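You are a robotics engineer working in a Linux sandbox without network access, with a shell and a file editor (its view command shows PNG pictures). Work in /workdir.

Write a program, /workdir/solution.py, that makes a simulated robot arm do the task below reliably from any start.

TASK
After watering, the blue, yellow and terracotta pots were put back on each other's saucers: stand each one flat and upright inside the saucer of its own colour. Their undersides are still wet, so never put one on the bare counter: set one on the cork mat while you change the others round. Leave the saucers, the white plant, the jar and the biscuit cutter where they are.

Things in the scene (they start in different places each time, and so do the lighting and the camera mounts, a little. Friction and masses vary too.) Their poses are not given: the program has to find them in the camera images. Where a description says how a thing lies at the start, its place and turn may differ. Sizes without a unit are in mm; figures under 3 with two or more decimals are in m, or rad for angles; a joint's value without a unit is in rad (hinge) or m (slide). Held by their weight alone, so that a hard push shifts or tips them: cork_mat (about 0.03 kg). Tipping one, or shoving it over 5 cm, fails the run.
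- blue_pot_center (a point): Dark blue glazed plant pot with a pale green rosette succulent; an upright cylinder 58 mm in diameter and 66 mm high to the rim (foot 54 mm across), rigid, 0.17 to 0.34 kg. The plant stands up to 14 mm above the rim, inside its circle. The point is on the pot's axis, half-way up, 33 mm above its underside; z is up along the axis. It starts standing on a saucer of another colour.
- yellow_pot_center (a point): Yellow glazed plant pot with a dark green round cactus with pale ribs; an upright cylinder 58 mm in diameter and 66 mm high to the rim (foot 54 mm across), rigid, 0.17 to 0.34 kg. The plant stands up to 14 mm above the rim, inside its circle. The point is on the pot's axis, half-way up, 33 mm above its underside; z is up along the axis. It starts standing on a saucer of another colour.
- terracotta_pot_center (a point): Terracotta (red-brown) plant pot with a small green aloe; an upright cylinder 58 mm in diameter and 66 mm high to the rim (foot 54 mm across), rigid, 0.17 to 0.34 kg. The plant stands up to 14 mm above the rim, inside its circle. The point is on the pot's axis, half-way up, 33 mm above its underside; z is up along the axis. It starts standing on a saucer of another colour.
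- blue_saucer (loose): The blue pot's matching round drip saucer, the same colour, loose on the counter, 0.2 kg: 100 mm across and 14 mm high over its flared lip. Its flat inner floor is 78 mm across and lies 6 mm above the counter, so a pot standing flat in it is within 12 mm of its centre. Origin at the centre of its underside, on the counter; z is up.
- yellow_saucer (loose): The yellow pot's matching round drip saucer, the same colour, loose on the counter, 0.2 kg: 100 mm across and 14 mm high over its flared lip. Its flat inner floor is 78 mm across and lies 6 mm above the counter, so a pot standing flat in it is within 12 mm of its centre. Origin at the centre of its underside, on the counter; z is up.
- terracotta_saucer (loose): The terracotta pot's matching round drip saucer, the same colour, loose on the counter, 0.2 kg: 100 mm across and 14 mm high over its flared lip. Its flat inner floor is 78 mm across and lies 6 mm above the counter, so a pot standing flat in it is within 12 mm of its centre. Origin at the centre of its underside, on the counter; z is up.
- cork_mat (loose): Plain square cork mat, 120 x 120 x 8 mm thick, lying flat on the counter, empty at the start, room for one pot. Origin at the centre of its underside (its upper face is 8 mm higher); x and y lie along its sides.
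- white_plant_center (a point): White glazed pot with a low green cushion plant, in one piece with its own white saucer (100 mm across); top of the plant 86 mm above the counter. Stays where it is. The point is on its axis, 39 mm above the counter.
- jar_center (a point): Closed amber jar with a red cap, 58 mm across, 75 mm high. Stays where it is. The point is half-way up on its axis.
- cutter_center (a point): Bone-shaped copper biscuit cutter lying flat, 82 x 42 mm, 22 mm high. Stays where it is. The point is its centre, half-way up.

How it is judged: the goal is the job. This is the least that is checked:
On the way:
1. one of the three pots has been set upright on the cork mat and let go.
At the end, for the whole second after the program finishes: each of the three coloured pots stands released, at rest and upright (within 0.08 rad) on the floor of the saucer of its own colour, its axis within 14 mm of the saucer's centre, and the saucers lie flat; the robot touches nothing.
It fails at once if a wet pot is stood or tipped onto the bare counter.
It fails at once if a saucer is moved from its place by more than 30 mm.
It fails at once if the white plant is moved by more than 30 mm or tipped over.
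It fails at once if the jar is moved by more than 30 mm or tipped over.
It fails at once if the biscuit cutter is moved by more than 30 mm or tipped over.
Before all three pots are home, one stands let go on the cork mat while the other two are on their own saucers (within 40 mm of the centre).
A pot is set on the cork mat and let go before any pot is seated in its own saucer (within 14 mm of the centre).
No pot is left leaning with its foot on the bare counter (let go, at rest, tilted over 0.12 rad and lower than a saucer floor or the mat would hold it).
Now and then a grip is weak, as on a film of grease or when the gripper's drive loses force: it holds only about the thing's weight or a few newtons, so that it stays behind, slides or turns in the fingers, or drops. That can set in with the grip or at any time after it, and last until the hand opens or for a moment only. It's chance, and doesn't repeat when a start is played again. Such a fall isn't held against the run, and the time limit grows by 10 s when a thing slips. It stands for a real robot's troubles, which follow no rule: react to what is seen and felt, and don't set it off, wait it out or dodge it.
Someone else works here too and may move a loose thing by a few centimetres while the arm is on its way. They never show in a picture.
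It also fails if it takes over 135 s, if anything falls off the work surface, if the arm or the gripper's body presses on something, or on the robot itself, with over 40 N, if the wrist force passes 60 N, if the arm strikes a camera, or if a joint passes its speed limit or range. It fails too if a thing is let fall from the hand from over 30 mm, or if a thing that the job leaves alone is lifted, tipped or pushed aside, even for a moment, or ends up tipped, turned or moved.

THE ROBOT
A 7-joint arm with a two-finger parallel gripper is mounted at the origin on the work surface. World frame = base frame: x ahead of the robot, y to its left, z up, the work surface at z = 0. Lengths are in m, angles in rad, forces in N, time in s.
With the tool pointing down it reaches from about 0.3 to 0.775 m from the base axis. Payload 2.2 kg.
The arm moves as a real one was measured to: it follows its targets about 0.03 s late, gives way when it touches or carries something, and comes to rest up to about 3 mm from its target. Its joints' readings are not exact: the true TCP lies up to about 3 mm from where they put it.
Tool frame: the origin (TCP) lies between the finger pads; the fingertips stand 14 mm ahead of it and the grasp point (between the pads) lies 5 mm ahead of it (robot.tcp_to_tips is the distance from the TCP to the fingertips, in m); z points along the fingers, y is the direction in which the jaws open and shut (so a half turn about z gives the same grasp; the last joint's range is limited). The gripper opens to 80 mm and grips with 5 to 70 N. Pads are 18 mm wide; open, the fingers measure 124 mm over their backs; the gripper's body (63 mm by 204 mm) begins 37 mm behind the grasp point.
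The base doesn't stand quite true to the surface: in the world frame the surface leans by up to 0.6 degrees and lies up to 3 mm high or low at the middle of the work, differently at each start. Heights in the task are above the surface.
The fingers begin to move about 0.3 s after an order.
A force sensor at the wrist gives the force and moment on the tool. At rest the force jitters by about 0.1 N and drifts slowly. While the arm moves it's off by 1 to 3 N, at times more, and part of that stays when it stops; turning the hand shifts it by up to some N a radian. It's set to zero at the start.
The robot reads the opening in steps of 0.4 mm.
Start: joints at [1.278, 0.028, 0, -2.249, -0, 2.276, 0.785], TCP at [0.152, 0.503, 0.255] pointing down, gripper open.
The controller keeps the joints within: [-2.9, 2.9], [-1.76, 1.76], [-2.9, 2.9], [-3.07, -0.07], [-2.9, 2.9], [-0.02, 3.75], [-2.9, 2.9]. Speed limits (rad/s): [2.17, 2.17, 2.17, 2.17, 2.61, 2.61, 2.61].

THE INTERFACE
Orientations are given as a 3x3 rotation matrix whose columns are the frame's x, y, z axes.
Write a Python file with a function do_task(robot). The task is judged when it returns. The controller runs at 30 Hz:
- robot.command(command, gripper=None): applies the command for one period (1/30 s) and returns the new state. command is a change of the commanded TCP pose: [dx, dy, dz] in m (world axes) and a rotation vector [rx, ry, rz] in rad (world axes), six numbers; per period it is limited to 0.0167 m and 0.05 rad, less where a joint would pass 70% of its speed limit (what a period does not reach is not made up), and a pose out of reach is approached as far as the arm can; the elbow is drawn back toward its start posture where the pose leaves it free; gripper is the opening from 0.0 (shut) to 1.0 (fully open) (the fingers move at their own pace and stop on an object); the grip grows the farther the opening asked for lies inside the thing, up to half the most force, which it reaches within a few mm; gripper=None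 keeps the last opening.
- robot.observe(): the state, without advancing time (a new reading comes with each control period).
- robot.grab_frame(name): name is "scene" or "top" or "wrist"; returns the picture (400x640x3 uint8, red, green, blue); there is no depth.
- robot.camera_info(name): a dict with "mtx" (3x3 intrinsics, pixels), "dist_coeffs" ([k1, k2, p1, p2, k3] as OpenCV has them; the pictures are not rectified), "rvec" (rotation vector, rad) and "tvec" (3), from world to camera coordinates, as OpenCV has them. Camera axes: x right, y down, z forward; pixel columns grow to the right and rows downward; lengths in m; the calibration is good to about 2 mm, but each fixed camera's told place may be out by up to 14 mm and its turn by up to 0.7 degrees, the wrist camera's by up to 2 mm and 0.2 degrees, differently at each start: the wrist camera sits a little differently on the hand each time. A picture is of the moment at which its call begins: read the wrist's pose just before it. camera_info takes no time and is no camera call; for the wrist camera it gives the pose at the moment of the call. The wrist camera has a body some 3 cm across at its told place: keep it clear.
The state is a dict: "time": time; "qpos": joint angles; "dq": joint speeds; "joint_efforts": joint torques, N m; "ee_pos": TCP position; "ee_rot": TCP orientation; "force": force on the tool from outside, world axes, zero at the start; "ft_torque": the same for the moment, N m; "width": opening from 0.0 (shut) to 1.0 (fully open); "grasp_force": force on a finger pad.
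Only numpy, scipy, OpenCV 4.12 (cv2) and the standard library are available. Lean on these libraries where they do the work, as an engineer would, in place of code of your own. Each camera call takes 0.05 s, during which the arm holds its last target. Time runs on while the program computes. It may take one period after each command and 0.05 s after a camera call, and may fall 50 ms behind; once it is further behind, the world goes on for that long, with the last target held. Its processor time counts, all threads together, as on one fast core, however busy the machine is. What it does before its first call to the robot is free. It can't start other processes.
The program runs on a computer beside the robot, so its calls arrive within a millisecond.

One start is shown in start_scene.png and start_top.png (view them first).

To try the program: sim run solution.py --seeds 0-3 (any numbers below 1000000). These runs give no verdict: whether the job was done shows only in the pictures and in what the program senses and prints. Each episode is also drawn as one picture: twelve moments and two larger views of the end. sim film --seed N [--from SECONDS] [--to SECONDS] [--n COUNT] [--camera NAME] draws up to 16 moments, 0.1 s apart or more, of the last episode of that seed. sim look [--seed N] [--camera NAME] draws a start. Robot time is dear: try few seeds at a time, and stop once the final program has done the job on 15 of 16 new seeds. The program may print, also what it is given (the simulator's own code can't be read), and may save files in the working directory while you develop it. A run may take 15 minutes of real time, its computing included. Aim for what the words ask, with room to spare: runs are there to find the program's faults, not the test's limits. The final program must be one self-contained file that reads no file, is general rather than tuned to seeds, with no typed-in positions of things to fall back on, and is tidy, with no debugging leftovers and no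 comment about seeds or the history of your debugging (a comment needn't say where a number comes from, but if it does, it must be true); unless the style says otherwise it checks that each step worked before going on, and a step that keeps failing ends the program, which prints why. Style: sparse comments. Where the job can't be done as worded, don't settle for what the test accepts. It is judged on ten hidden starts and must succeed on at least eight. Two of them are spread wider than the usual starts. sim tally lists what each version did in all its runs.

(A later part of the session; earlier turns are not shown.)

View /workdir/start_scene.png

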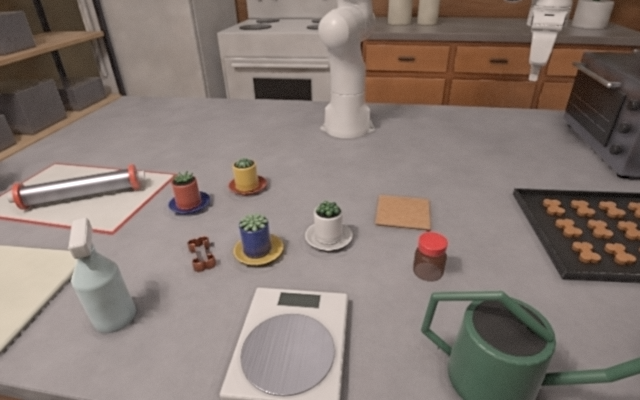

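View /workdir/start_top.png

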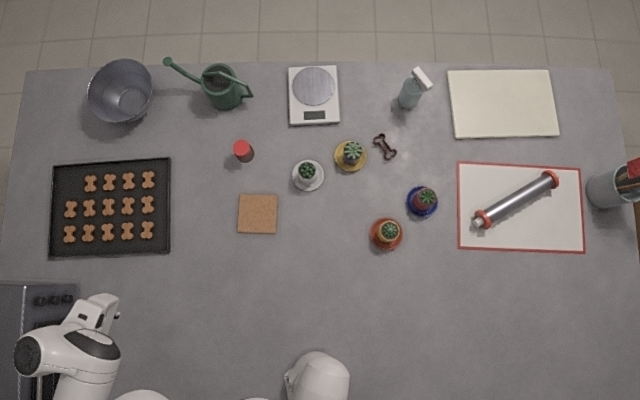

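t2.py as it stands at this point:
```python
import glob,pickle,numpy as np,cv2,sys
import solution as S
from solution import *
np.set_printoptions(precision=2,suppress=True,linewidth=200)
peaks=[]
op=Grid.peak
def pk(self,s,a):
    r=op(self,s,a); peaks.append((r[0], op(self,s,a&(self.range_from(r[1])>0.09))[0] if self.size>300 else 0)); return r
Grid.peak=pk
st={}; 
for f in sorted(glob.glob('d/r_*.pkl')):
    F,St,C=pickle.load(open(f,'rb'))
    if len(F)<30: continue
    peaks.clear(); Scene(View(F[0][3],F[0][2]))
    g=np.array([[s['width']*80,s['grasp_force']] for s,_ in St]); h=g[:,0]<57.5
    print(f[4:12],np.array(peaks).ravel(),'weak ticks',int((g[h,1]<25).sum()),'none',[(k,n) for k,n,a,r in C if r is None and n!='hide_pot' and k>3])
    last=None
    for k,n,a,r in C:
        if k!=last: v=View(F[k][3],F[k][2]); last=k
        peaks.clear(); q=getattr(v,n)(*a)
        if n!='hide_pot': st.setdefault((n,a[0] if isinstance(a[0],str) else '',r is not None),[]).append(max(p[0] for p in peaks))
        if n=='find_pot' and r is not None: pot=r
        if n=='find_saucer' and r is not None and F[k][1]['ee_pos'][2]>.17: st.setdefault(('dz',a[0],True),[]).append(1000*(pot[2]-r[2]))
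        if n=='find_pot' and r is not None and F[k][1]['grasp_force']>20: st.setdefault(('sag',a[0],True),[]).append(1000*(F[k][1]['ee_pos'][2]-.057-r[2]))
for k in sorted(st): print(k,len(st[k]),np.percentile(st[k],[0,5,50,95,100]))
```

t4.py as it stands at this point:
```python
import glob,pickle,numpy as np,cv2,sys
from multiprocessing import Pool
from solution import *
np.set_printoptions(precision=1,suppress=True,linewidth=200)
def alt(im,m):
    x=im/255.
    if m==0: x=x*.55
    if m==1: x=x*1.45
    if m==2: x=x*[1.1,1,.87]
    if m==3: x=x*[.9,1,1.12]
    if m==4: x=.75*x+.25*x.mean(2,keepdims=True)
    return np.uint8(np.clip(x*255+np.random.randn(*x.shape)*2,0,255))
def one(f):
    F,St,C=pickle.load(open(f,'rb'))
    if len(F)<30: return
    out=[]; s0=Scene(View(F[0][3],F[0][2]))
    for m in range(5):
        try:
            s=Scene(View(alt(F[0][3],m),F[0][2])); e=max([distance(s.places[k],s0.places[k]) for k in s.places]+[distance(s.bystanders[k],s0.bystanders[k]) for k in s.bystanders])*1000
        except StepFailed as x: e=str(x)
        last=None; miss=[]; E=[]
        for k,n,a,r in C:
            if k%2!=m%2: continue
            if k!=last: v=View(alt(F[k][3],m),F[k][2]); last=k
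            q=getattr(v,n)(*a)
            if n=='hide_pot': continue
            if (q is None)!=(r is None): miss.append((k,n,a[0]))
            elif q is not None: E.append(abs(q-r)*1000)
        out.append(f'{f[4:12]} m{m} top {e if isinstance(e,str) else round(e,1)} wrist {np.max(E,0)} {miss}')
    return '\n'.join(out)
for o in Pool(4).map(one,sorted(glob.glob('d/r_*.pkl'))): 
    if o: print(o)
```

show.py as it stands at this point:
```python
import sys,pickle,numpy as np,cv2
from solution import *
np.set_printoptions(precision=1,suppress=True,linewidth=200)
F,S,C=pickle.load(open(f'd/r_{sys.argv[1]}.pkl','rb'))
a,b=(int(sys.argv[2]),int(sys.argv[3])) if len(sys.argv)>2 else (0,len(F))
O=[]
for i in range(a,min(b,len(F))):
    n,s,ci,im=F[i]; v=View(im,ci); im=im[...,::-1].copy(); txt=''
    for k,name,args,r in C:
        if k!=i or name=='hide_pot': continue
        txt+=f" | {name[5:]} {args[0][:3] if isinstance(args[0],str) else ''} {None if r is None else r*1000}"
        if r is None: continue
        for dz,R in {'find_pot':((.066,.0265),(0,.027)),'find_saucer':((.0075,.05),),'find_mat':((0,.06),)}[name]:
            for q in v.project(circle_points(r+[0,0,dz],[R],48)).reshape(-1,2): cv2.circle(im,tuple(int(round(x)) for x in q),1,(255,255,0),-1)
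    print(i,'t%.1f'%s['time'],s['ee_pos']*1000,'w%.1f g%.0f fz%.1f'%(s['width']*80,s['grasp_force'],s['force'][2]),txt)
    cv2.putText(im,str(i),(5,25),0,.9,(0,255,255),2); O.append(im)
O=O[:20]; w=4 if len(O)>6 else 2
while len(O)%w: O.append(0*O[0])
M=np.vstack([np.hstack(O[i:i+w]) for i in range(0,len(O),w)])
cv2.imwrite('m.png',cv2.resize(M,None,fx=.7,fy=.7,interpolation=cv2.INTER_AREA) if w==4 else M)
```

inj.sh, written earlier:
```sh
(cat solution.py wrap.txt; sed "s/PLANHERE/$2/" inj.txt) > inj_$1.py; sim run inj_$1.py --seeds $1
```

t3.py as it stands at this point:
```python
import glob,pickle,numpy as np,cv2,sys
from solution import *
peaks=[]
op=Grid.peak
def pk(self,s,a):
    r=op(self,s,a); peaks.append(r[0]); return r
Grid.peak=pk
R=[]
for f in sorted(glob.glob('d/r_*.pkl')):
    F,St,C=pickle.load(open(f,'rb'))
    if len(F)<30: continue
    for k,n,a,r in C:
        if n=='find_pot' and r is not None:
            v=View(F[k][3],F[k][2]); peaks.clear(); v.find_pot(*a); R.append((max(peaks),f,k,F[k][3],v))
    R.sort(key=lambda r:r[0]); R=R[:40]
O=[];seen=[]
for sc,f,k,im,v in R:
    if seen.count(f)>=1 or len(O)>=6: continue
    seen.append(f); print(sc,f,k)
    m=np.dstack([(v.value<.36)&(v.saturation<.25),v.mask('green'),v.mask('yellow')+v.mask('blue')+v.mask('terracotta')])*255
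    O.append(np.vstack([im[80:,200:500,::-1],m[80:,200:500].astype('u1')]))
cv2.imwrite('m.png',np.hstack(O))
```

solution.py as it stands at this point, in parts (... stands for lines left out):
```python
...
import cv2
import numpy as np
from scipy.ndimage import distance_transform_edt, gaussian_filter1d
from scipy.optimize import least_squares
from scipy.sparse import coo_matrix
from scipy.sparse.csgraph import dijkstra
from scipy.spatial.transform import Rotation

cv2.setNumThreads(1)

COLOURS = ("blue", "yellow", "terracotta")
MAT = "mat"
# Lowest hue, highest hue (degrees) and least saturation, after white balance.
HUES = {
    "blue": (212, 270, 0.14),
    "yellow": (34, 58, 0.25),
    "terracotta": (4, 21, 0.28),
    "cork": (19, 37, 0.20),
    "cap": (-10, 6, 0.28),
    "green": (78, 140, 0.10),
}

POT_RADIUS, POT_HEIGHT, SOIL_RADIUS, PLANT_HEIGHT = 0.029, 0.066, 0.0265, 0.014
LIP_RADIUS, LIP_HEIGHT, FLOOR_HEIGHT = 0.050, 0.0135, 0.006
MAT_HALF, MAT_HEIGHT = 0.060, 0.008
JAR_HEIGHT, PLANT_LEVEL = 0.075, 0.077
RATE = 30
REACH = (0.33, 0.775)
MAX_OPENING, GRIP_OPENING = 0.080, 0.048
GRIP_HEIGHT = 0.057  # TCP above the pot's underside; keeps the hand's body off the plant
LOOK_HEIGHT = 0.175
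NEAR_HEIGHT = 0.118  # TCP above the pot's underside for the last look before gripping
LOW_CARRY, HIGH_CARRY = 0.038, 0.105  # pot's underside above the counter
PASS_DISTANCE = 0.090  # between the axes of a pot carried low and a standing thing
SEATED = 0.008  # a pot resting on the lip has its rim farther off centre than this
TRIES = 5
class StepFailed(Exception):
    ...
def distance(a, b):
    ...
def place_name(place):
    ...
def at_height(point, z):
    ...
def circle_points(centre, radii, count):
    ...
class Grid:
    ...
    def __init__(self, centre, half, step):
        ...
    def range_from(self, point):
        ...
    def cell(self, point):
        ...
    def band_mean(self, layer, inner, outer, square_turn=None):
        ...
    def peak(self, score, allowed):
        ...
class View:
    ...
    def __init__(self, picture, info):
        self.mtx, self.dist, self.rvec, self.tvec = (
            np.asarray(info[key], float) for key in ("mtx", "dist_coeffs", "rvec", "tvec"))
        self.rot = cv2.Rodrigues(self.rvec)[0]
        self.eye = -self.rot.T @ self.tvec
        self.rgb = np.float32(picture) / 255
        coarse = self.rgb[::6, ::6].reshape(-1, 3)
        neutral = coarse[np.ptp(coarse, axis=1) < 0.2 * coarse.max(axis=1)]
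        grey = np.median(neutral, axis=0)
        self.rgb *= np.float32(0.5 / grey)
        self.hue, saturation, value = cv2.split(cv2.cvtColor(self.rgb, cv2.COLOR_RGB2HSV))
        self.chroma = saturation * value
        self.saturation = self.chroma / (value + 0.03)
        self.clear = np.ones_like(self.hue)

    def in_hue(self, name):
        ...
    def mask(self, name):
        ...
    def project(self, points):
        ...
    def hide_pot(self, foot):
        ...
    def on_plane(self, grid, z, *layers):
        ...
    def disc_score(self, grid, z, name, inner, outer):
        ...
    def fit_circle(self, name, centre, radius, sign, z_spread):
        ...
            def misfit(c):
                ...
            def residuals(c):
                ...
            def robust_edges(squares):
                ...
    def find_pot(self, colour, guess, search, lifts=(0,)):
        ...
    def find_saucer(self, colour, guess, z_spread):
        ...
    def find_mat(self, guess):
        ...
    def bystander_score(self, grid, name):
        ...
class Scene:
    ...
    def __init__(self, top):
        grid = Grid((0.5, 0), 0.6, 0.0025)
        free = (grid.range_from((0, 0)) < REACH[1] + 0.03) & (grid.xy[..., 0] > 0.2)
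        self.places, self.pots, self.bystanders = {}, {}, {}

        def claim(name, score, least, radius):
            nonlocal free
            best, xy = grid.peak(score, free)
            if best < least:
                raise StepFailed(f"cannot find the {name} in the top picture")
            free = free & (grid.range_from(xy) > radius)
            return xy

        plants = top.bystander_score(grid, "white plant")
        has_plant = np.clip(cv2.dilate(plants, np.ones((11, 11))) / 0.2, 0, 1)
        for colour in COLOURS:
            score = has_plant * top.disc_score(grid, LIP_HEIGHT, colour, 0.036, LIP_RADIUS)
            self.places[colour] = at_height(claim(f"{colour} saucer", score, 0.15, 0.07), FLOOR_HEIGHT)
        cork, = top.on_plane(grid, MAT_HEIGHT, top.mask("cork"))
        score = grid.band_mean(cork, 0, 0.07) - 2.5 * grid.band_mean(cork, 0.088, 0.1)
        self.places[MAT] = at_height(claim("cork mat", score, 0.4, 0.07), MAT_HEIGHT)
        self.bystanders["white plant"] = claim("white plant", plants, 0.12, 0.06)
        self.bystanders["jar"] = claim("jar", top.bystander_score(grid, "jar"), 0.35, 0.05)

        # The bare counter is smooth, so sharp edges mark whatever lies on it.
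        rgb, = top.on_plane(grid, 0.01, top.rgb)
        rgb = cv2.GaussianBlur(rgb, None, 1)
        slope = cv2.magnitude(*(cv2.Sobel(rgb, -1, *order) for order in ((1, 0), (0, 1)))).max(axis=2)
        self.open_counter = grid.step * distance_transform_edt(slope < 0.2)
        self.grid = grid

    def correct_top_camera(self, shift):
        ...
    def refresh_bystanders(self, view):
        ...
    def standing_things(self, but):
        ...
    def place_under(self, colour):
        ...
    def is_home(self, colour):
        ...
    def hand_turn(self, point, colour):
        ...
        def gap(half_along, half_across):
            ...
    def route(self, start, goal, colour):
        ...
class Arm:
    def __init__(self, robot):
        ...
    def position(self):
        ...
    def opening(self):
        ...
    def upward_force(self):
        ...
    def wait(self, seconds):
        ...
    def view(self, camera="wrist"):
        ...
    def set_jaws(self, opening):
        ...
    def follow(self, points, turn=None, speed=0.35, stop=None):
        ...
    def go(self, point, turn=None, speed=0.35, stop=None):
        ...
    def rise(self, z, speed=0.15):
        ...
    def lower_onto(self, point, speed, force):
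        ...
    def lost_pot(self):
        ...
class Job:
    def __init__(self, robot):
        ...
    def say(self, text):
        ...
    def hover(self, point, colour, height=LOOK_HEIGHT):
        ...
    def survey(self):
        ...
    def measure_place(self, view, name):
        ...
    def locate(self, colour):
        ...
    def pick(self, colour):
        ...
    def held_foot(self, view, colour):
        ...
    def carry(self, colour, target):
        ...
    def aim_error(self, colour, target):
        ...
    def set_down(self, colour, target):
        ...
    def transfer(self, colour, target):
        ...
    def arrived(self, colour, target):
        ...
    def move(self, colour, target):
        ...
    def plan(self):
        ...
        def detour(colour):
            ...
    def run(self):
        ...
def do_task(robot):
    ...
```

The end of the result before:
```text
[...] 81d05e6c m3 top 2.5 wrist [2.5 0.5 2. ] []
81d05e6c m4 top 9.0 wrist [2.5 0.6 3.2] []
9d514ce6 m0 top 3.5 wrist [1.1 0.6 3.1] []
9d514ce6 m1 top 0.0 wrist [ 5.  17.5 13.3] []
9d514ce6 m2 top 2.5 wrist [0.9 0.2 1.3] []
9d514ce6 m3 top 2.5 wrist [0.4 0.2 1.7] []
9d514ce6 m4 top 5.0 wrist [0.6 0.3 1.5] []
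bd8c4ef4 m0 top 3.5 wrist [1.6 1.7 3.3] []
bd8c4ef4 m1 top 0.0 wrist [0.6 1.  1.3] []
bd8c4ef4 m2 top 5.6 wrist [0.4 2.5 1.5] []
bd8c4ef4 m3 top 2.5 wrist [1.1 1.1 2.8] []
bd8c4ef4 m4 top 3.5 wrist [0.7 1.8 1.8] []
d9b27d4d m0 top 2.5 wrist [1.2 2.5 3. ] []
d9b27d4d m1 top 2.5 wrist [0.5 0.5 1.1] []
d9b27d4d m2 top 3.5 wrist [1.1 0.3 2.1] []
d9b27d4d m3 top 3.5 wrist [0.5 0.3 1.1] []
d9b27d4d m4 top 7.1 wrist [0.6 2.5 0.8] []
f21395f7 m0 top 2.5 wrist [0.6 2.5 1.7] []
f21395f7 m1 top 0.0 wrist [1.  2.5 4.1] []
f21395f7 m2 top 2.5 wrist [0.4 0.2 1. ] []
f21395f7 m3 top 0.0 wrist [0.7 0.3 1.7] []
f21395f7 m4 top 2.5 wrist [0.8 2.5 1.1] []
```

```bash
cd /workdir; python3 - <<'E'
s=open('solution.py').read()
def rep(a,b):
    global s
    assert s.count(a)==1,a
    s=s.replace(a,b)
rep('''        neutral = coarse[np.ptp(coarse, axis=1) < 0.2 * coarse.max(axis=1)]
        grey = np.median(neutral, axis=0)
''','''        tint = np.ptp(coarse, axis=1) / (coarse.max(axis=1) + 0.01)
        grey = np.median(coarse[tint <= np.median(tint)], axis=0)  # the counter, which fills most of a picture
''')
open('solution.py','w').write(s)
E
python3 t2.py | tail -17;  python3 t4.py | grep -v '\[\]$'; python3 t3.py 2>&1 | tail -1; sed -i 's/(v.value<.36)&(v.saturation<.25)/v.saturation<.2/' t3.py; python3 t3.py; python3 - <<'E'
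import pickle,cv2,numpy as np
from solution import *
F,_,_=pickle.load(open('/workdir/d/r_40442009.pkl','rb'))
v=View(F[0][3],F[0][2]); m=cv2.imread('m.png')
o=np.hstack([F[0][3][...,::-1],np.dstack([v.mask('cork')*255]*3).astype('u1')])
cv2.imwrite('m.png',np.vstack([m,cv2.copyMakeBorder(o,0,0,0,m.shape[1]-o.shape[1],0)]))
E
```

View /workdir/m.png

```text
f21395f7 [0.78 0.07 0.74 0.15 0.71 0.   0.88 0.52 0.79 0.   0.92 0.15] weak ticks 0 none []
('dz', 'blue', True) 47 [-3.32 -1.99  0.59  3.19  3.92]
('dz', 'terracotta', True) 45 [-1.37 -1.17 -0.07  1.21  1.53]
('dz', 'yellow', True) 49 [-1.61 -1.28 -0.18  1.01  1.88]
('find_mat', '', True) 68 [0.55 0.57 0.63 0.72 0.73]
('find_pot', 'blue', False) 5 [0. 0. 0. 0. 0.]
('find_pot', 'blue', True) 178 [0.63 0.71 0.82 0.87 0.88]
('find_pot', 'terracotta', False) 7 [0.   0.   0.   0.08 0.1 ]
('find_pot', 'terracotta', True) 170 [0.55 0.74 0.89 0.93 0.95]
('find_pot', 'yellow', False) 6 [0.   0.   0.08 0.17 0.17]
('find_pot', 'yellow', True) 133 [0.5  0.64 0.95 0.98 1.  ]
('find_saucer', 'blue', True) 86 [0.58 0.59 0.61 0.62 0.64]
('find_saucer', 'terracotta', True) 81 [0.57 0.59 0.6  0.62 0.63]
('find_saucer', 'yellow', True) 85 [0.58 0.59 0.61 0.62 0.64]
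('sag', 'blue', True) 79 [-2.32 -2.06 -1.36 -0.36  0.33]
('sag', 'terracotta', True) 74 [-2.75 -2.6  -1.67 -1.12 -0.23]
('sag', 'yellow', True) 54 [-2.44 -2.39 -2.02 -1.32 -1.21]
81d05e6c m0 top 3.5 wrist [2.5 2.5 4.1] [(16, 'find_pot', 'terracotta')]
81d05e6c m1 top 3.5 wrist [1.3 1.8 3.3] [(11, 'find_pot', 'yellow'), (31, 'find_pot', 'yellow')]
81d05e6c m2 top 2.5 wrist [2.5 0.4 2.7] [(10, 'find_pot', 'yellow')]
AttributeError: 'View' object has no attribute 'value'
0.49544814229011536 d/r_81d05e6c.pkl 31
0.6400288343429565 d/r_9d514ce6.pkl 11
0.6710031032562256 d/r_f21395f7.pkl 3
0.7107419371604919 d/r_58242e15.pkl 3
0.7164095044136047 d/r_62ccb143.pkl 1
0.7170339226722717 d/r_697affd7.pkl 3
```

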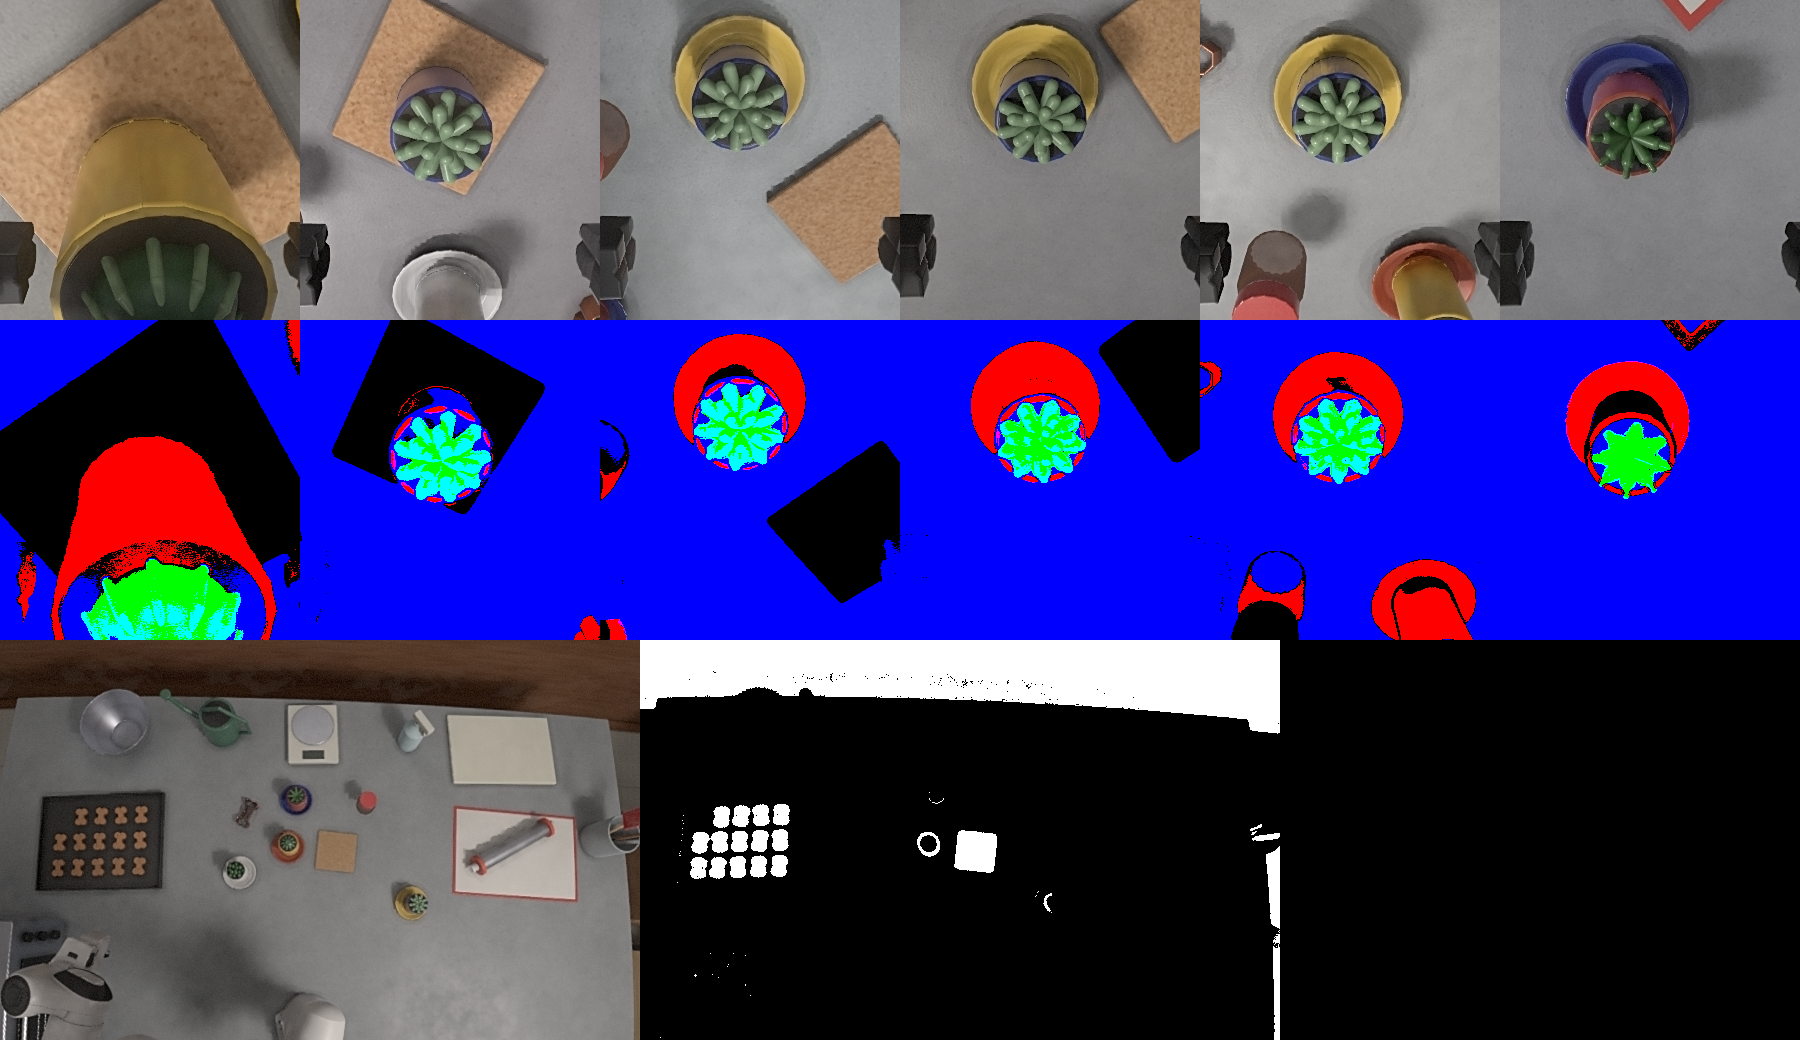

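```bash
cd /workdir; python3 - <<'E'
s=open('solution.py').read()
def rep(a,b):
    global s
    assert s.count(a)==1,a
    s=s.replace(a,b)
rep("self.chroma / (value + 0.03)","self.chroma / (value + 0.12)  # damped, so that dark soil counts as grey")
rep('(212, 270, 0.14)','(212, 270, 0.11)');rep('(34, 58, 0.25)','(34, 58, 0.22)');rep('(4, 21, 0.28)','(4, 21, 0.24)')
rep('(19, 37, 0.20)','(19, 37, 0.18)');rep('(-10, 6, 0.28)','(-10, 6, 0.24)');rep('(78, 140, 0.10)','(78, 140, 0.075)')
rep("        score = grid.band_mean(cork, 0, 0.07) - 2.5 * grid.band_mean(cork, 0.088, 0.1)","        solid = grid.band_mean(cork, 0, 0.05) ** 4\n        score = solid * (grid.band_mean(cork, 0, 0.07) - grid.band_mean(cork, 0.088, 0.1))")
open('solution.py','w').write(s)
E
python3 t2.py;  python3 t4.py | awk '{print}' | grep -v 'm1' | sort -k4 -n | tail -8; python3 t4.py | grep -v '\[\]$'
```

```text
202ed49e [0.83 0.   0.66 0.17 0.62 0.   0.86 0.04 0.78 0.   0.89 0.2 ] weak ticks 0 none []
37ed07b1 [0.8  0.   0.79 0.19 0.66 0.   0.88 0.03 0.81 0.   0.95 0.16] weak ticks 45 none [(34, 'find_pot'), (35, 'find_pot'), (36, 'find_pot')]
38f84fdd [0.72 0.   0.75 0.16 0.66 0.   0.88 0.05 0.82 0.   0.95 0.15] weak ticks 0 none []
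40442009 [0.73 0.   0.73 0.13 0.8  0.   0.89 0.07 0.85 0.   0.94 0.14] weak ticks 0 none []
553c3019 [0.87 0.   0.87 0.21 0.68 0.   0.9  0.   0.88 0.   0.93 0.16] weak ticks 0 none []
58242e15 [0.64 0.   0.96 0.18 0.65 0.   0.9  0.04 0.86 0.   0.92 0.14] weak ticks 1 none []
62ccb143 [0.71 0.   0.67 0.13 0.82 0.   0.89 0.04 0.8  0.   0.92 0.09] weak ticks 0 none []
697affd7 [0.7  0.   0.71 0.14 0.65 0.   0.88 0.04 0.88 0.   0.93 0.12] weak ticks 0 none []
81d05e6c [0.93 0.04 0.73 0.13 0.65 0.   0.9  0.03 0.81 0.   0.91 0.15] weak ticks 0 none []
9d514ce6 [0.82 0.01 0.69 0.24 0.6  0.   0.9  0.02 0.88 0.   0.95 0.1 ] weak ticks 0 none []
bd8c4ef4 [0.64 0.   0.9  0.18 0.67 0.   0.86 0.04 0.82 0.   0.88 0.14] weak ticks 0 none []
d9b27d4d [0.8  0.   0.79 0.19 0.66 0.   0.88 0.03 0.81 0.   0.95 0.16] weak ticks 0 none []
f21395f7 [0.77 0.07 0.72 0.14 0.7  0.   0.87 0.06 0.8  0.   0.92 0.15] weak ticks 0 none []
('dz', 'blue', True) 47 [-3.32 -1.99  0.59  3.19  3.92]
('dz', 'terracotta', True) 45 [-1.37 -1.17 -0.07  1.21  1.53]
('dz', 'yellow', True) 49 [-1.61 -1.28 -0.18  1.01  1.88]
('find_mat', '', True) 68 [0.55 0.57 0.63 0.73 0.74]
('find_pot', 'blue', False) 5 [0. 0. 0. 0. 0.]
('find_pot', 'blue', True) 178 [0.66 0.72 0.82 0.87 0.88]
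('find_pot', 'terracotta', False) 7 [0.   0.   0.   0.05 0.06]
('find_pot', 'terracotta', True) 170 [0.68 0.79 0.88 0.93 0.95]
('find_pot', 'yellow', False) 6 [0.   0.   0.06 0.16 0.16]
('find_pot', 'yellow', True) 133 [0.83 0.91 0.94 0.99 1.  ]
('find_saucer', 'blue', True) 86 [0.58 0.59 0.61 0.62 0.64]
('find_saucer', 'terracotta', True) 81 [0.57 0.59 0.6  0.62 0.63]
('find_saucer', 'yellow', True) 85 [0.58 0.59 0.61 0.62 0.64]
('sag', 'blue', True) 79 [-2.32 -2.06 -1.36 -0.36  0.33]
('sag', 'terracotta', True) 74 [-2.75 -2.6  -1.67 -1.12 -0.23]
('sag', 'yellow', True) 54 [-2.44 -2.39 -2.02 -1.32 -1.21]
37ed07b1 m4 top 5.6 wrist [0.6 2.5 0.8] []
40442009 m0 top 5.6 wrist [2.5 0.3 2. ] []
62ccb143 m3 top 5.6 wrist [0.7 0.3 2. ] []
697affd7 m0 top 5.6 wrist [0.7 0.5 2.1] []
81d05e6c m0 top 5.6 wrist [2.5 1.1 4. ] []
81d05e6c m4 top 5.6 wrist [2.5 2.5 4.4] []
9d514ce6 m4 top 5.6 wrist [0.8 0.3 1.7] []
bd8c4ef4 m0 top 5.6 wrist [2.5 0.5 2.4] []
```

```bash
cd /workdir; cat > inj.txt <<'E'

_PLAN=PLANHERE
_ctx={'n':-1,'start':None,'goal':None,'armed':False,'left':0,'want':1.0,'t0':0}
_tr=Job.transfer
def _t(self,colour,target):
    _ctx['goal']=self.scene.places[target]; return _tr(self,colour,target)
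Job.transfer=_t
_cmd=_Rec.command
def _command(s,c,gripper=None):
    st=s.r.observe(); p=st['ee_pos']
    if gripper is not None:
        _ctx['want']=gripper; _ctx['left']=0; _ctx['armed']=False
        if gripper<.9: _ctx['n']+=1; _ctx['start']=p; _ctx['t0']=st['time']; _ctx['armed']=_ctx['n'] in _PLAN
    elif _ctx['armed']:
        ref,d,w,ticks=_PLAN[_ctx['n']]
        if {'start':distance(p,_ctx['start'])>d,'goal':distance(p,_ctx['goal'])<d,'time':st['time']-_ctx['t0']>d,'lower':distance(p,_ctx['goal'])<.03 and c[2]<-.0005 and p[2]-_ctx['goal'][2]-.057<d}[ref]:
            _ctx['armed']=False; _ctx['left']=ticks; gripper=w/80; print('   INJECT',_PLAN[_ctx['n']],round(st['time'],1))
    elif _ctx['left']:
        _ctx['left']-=1
        if not _ctx['left']: gripper=_ctx['want']
    return _cmd(s,c,gripper)
_Rec.command=_command
E
bash inj.sh 1 "{0:('time',.6,57.6,300),2:('start',.03,58,2),3:('goal',.108,59,4),5:('lower',.035,59,4)}" > o1 & 
bash inj.sh 7 "{0:('time',.9,58,2),1:('start',.02,57.4,400),3:('start',.002,59,4),5:('goal',.155,59,4)}" > o2; wait; cat o1 o2
```

```text
seed 1: ran (78.65 s, 1.33 s of it while the program computed)
  peaks (forces smoothed over 0.04 s; joint_speed as a share of its limit): {'wrist_N': 4.52, 'joint_speed': 0.57}
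  printed:
       6.0 s  blue pot to the cork mat
       INJECT ('time', 0.6, 57.6, 300) 10.4
      11.2 s  the pot slides in the fingers: gripping it anew
      13.3 s  blue pot to the cork mat
      26.4 s  yellow pot to the yellow saucer
       INJECT ('start', 0.03, 58, 2) 33.4
      39.2 s  terracotta pot to the terracotta saucer
       INJECT ('goal', 0.108, 59, 4) 45.7
      46.2 s  the terracotta pot slipped from the fingers
      48.9 s  terracotta pot to the terracotta saucer
      53.5 s  the pot slides in the fingers: gripping it anew
      55.6 s  terracotta pot to the terracotta saucer
      61.3 s  the pot slides in the fingers: gripping it anew
      62.2 s  terracotta pot to the terracotta saucer
      67.8 s  the pot slides in the fingers: gripping it anew
      69.8 s  terracotta pot to the terracotta saucer
      75.4 s  the pot slides in the fingers: gripping it anew
    Stopped: the terracotta pot is not on the terracotta saucer after 5 tries
    log 9ad8eb06
seed 1 drawn, picture: /workdir/pics/film_17_1.png
1 run
seed 7: ran (58.21 s, 2.29 s of it while the program computed)
  peaks (forces smoothed over 0.04 s; joint_speed as a share of its limit): {'wrist_N': 4.97, 'joint_speed': 0.56}
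  printed:
       5.6 s  blue pot to the cork mat
       INJECT ('time', 0.9, 58, 2) 10.5
      18.2 s  yellow pot to the yellow saucer
       INJECT ('start', 0.02, 57.4, 400) 24.7
      30.4 s  terracotta pot to the terracotta saucer
      43.1 s  blue pot to the blue saucer
       INJECT ('start', 0.002, 59, 4) 49.4
      50.0 s  the blue pot slipped from the fingers
    Stopped: cannot see the blue pot standing upright anywhere near
    log 6ff4fd35
seed 7 drawn, picture: /workdir/pics/film_16_7.png
1 run
```

```bash
cd /workdir; python3 show.py 6ff4fd35 27 100 | cut -c1-170; cp m.png m2.png; python3 show.py 9ad8eb06 27 100 | cut -c1-170; sim film --seed 7 --from 49.4 --to 51 --n 12 --camera wrist
```

View /workdir/m.png

View /workdir/m2.png

```text
27 t43.1 [633.4 114.9 175.4] w80.2 g0 fz-0.4  | pot ter [633.5 113.7   6.3] | saucer ter [635.2 114.2   6.3]
28 t44.6 [451.2  -8.1 175.1] w80.2 g0 fz0.1  | pot blu [451.4  -8.6   5.9] | mat  [452.7  -7.8   7.1]
29 t45.7 [452.1  -9.  123.5] w80.2 g0 fz-0.1  | pot blu [451.9  -8.2   8.4]
30 t47.0 [451.8  -8.2  65.3] w80.2 g0 fz-0.0  | pot blu [452.4  -7.7  10.2]
31 t48.5 [450.9  -8.   84.9] w56.9 g35 fz-3.5  | pot blu [451.6  -8.   29.7]
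32 t52.6 [532.7 -59.5 175.1] w80.2 g0 fz-0.0  | pot blu None
33 t54.3 [532.9 -59.5 231. ] w80.2 g0 fz-0.4  | pot blu None
34 t56.3 [532.8 -59.6 320. ] w80.2 g0 fz-0.4  | pot blu None
27 t44.2 [ 529.8 -137.8   81.4] w56.6 g35 fz-2.2  | pot ter [ 530.7 -136.9   26.2]
28 t48.9 [ 651.9 -261.5  175. ] w80.2 g0 fz0.1  | pot ter [ 645.1 -260.9   14.4] | saucer ter [ 660.6 -267.1    3. ]
29 t49.8 [ 645.7 -261.1  174.8] w80.2 g0 fz0.3  | pot ter [ 644.8 -260.6   14. ] | saucer ter [ 660.7 -266.9    2.9]
30 t50.7 [ 644.9 -260.6  132.6] w80.2 g0 fz0.1  | pot ter [ 646.1 -260.4   16.3]
31 t52.0 [ 646.1 -260.5   72.9] w80.2 g0 fz0.4  | pot ter [ 644.5 -259.6    7.7]
32 t53.5 [ 645.2 -260.1   91.8] w56.6 g35 fz-2.4  | pot ter [ 643.6 -258.1   25.9]
33 t57.5 [ 646.4 -260.5  175.3] w80.2 g0 fz0.1  | pot ter [ 645.4 -260.3   16. ] | saucer ter [ 660.7 -266.7    3. ]
34 t58.5 [ 645.9 -260.5  134.2] w80.2 g0 fz0.1  | pot ter [ 646.2 -259.7   16.5]
35 t59.8 [ 646.3 -259.9   73.2] w80.2 g0 fz0.2  | pot ter [ 644.2 -258.8    7.2]
36 t61.3 [ 645.8 -259.7   93.3] w48.0 g0 fz-0.0  | pot ter [ 642.7 -257.2    3.2]
37 t64.0 [ 646.5 -259.8  175.1] w80.2 g0 fz0.1  | pot ter [ 645.7 -258.9   15.9] | saucer ter [ 660.8 -266.5    3.1]
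38 t64.9 [ 646.1 -259.2  134. ] w80.2 g0 fz-0.0  | pot ter [ 646.8 -258.3   16.7]
39 t66.2 [ 646.8 -258.5   73.4] w80.2 g0 fz0.4  | pot ter [ 644.7 -257.3    7.4]
40 t67.8 [ 645.8 -258.1   92.2] w56.6 g35 fz-2.4  | pot ter [ 644.3 -256.3   26.4]
41 t71.7 [ 647.1 -258.4  175.2] w80.2 g0 fz-0.3  | pot ter [ 645.6 -258.4   16. ] | saucer ter [ 660.6 -266.4    3. ]
42 t72.5 [ 646.3 -258.1  134.1] w80.2 g0 fz0.4  | pot ter [ 646.3 -258.    16.9]
43 t73.8 [ 646.3 -258.2   73.6] w80.2 g0 fz0.5  | pot ter [ 644.9 -256.8    7.8]
44 t75.4 [ 645.3 -257.8   92.4] w56.6 g35 fz-2.8  | pot ter [ 643.7 -256.1   25.9]
picture: /workdir/pics/part_1_7.png
```

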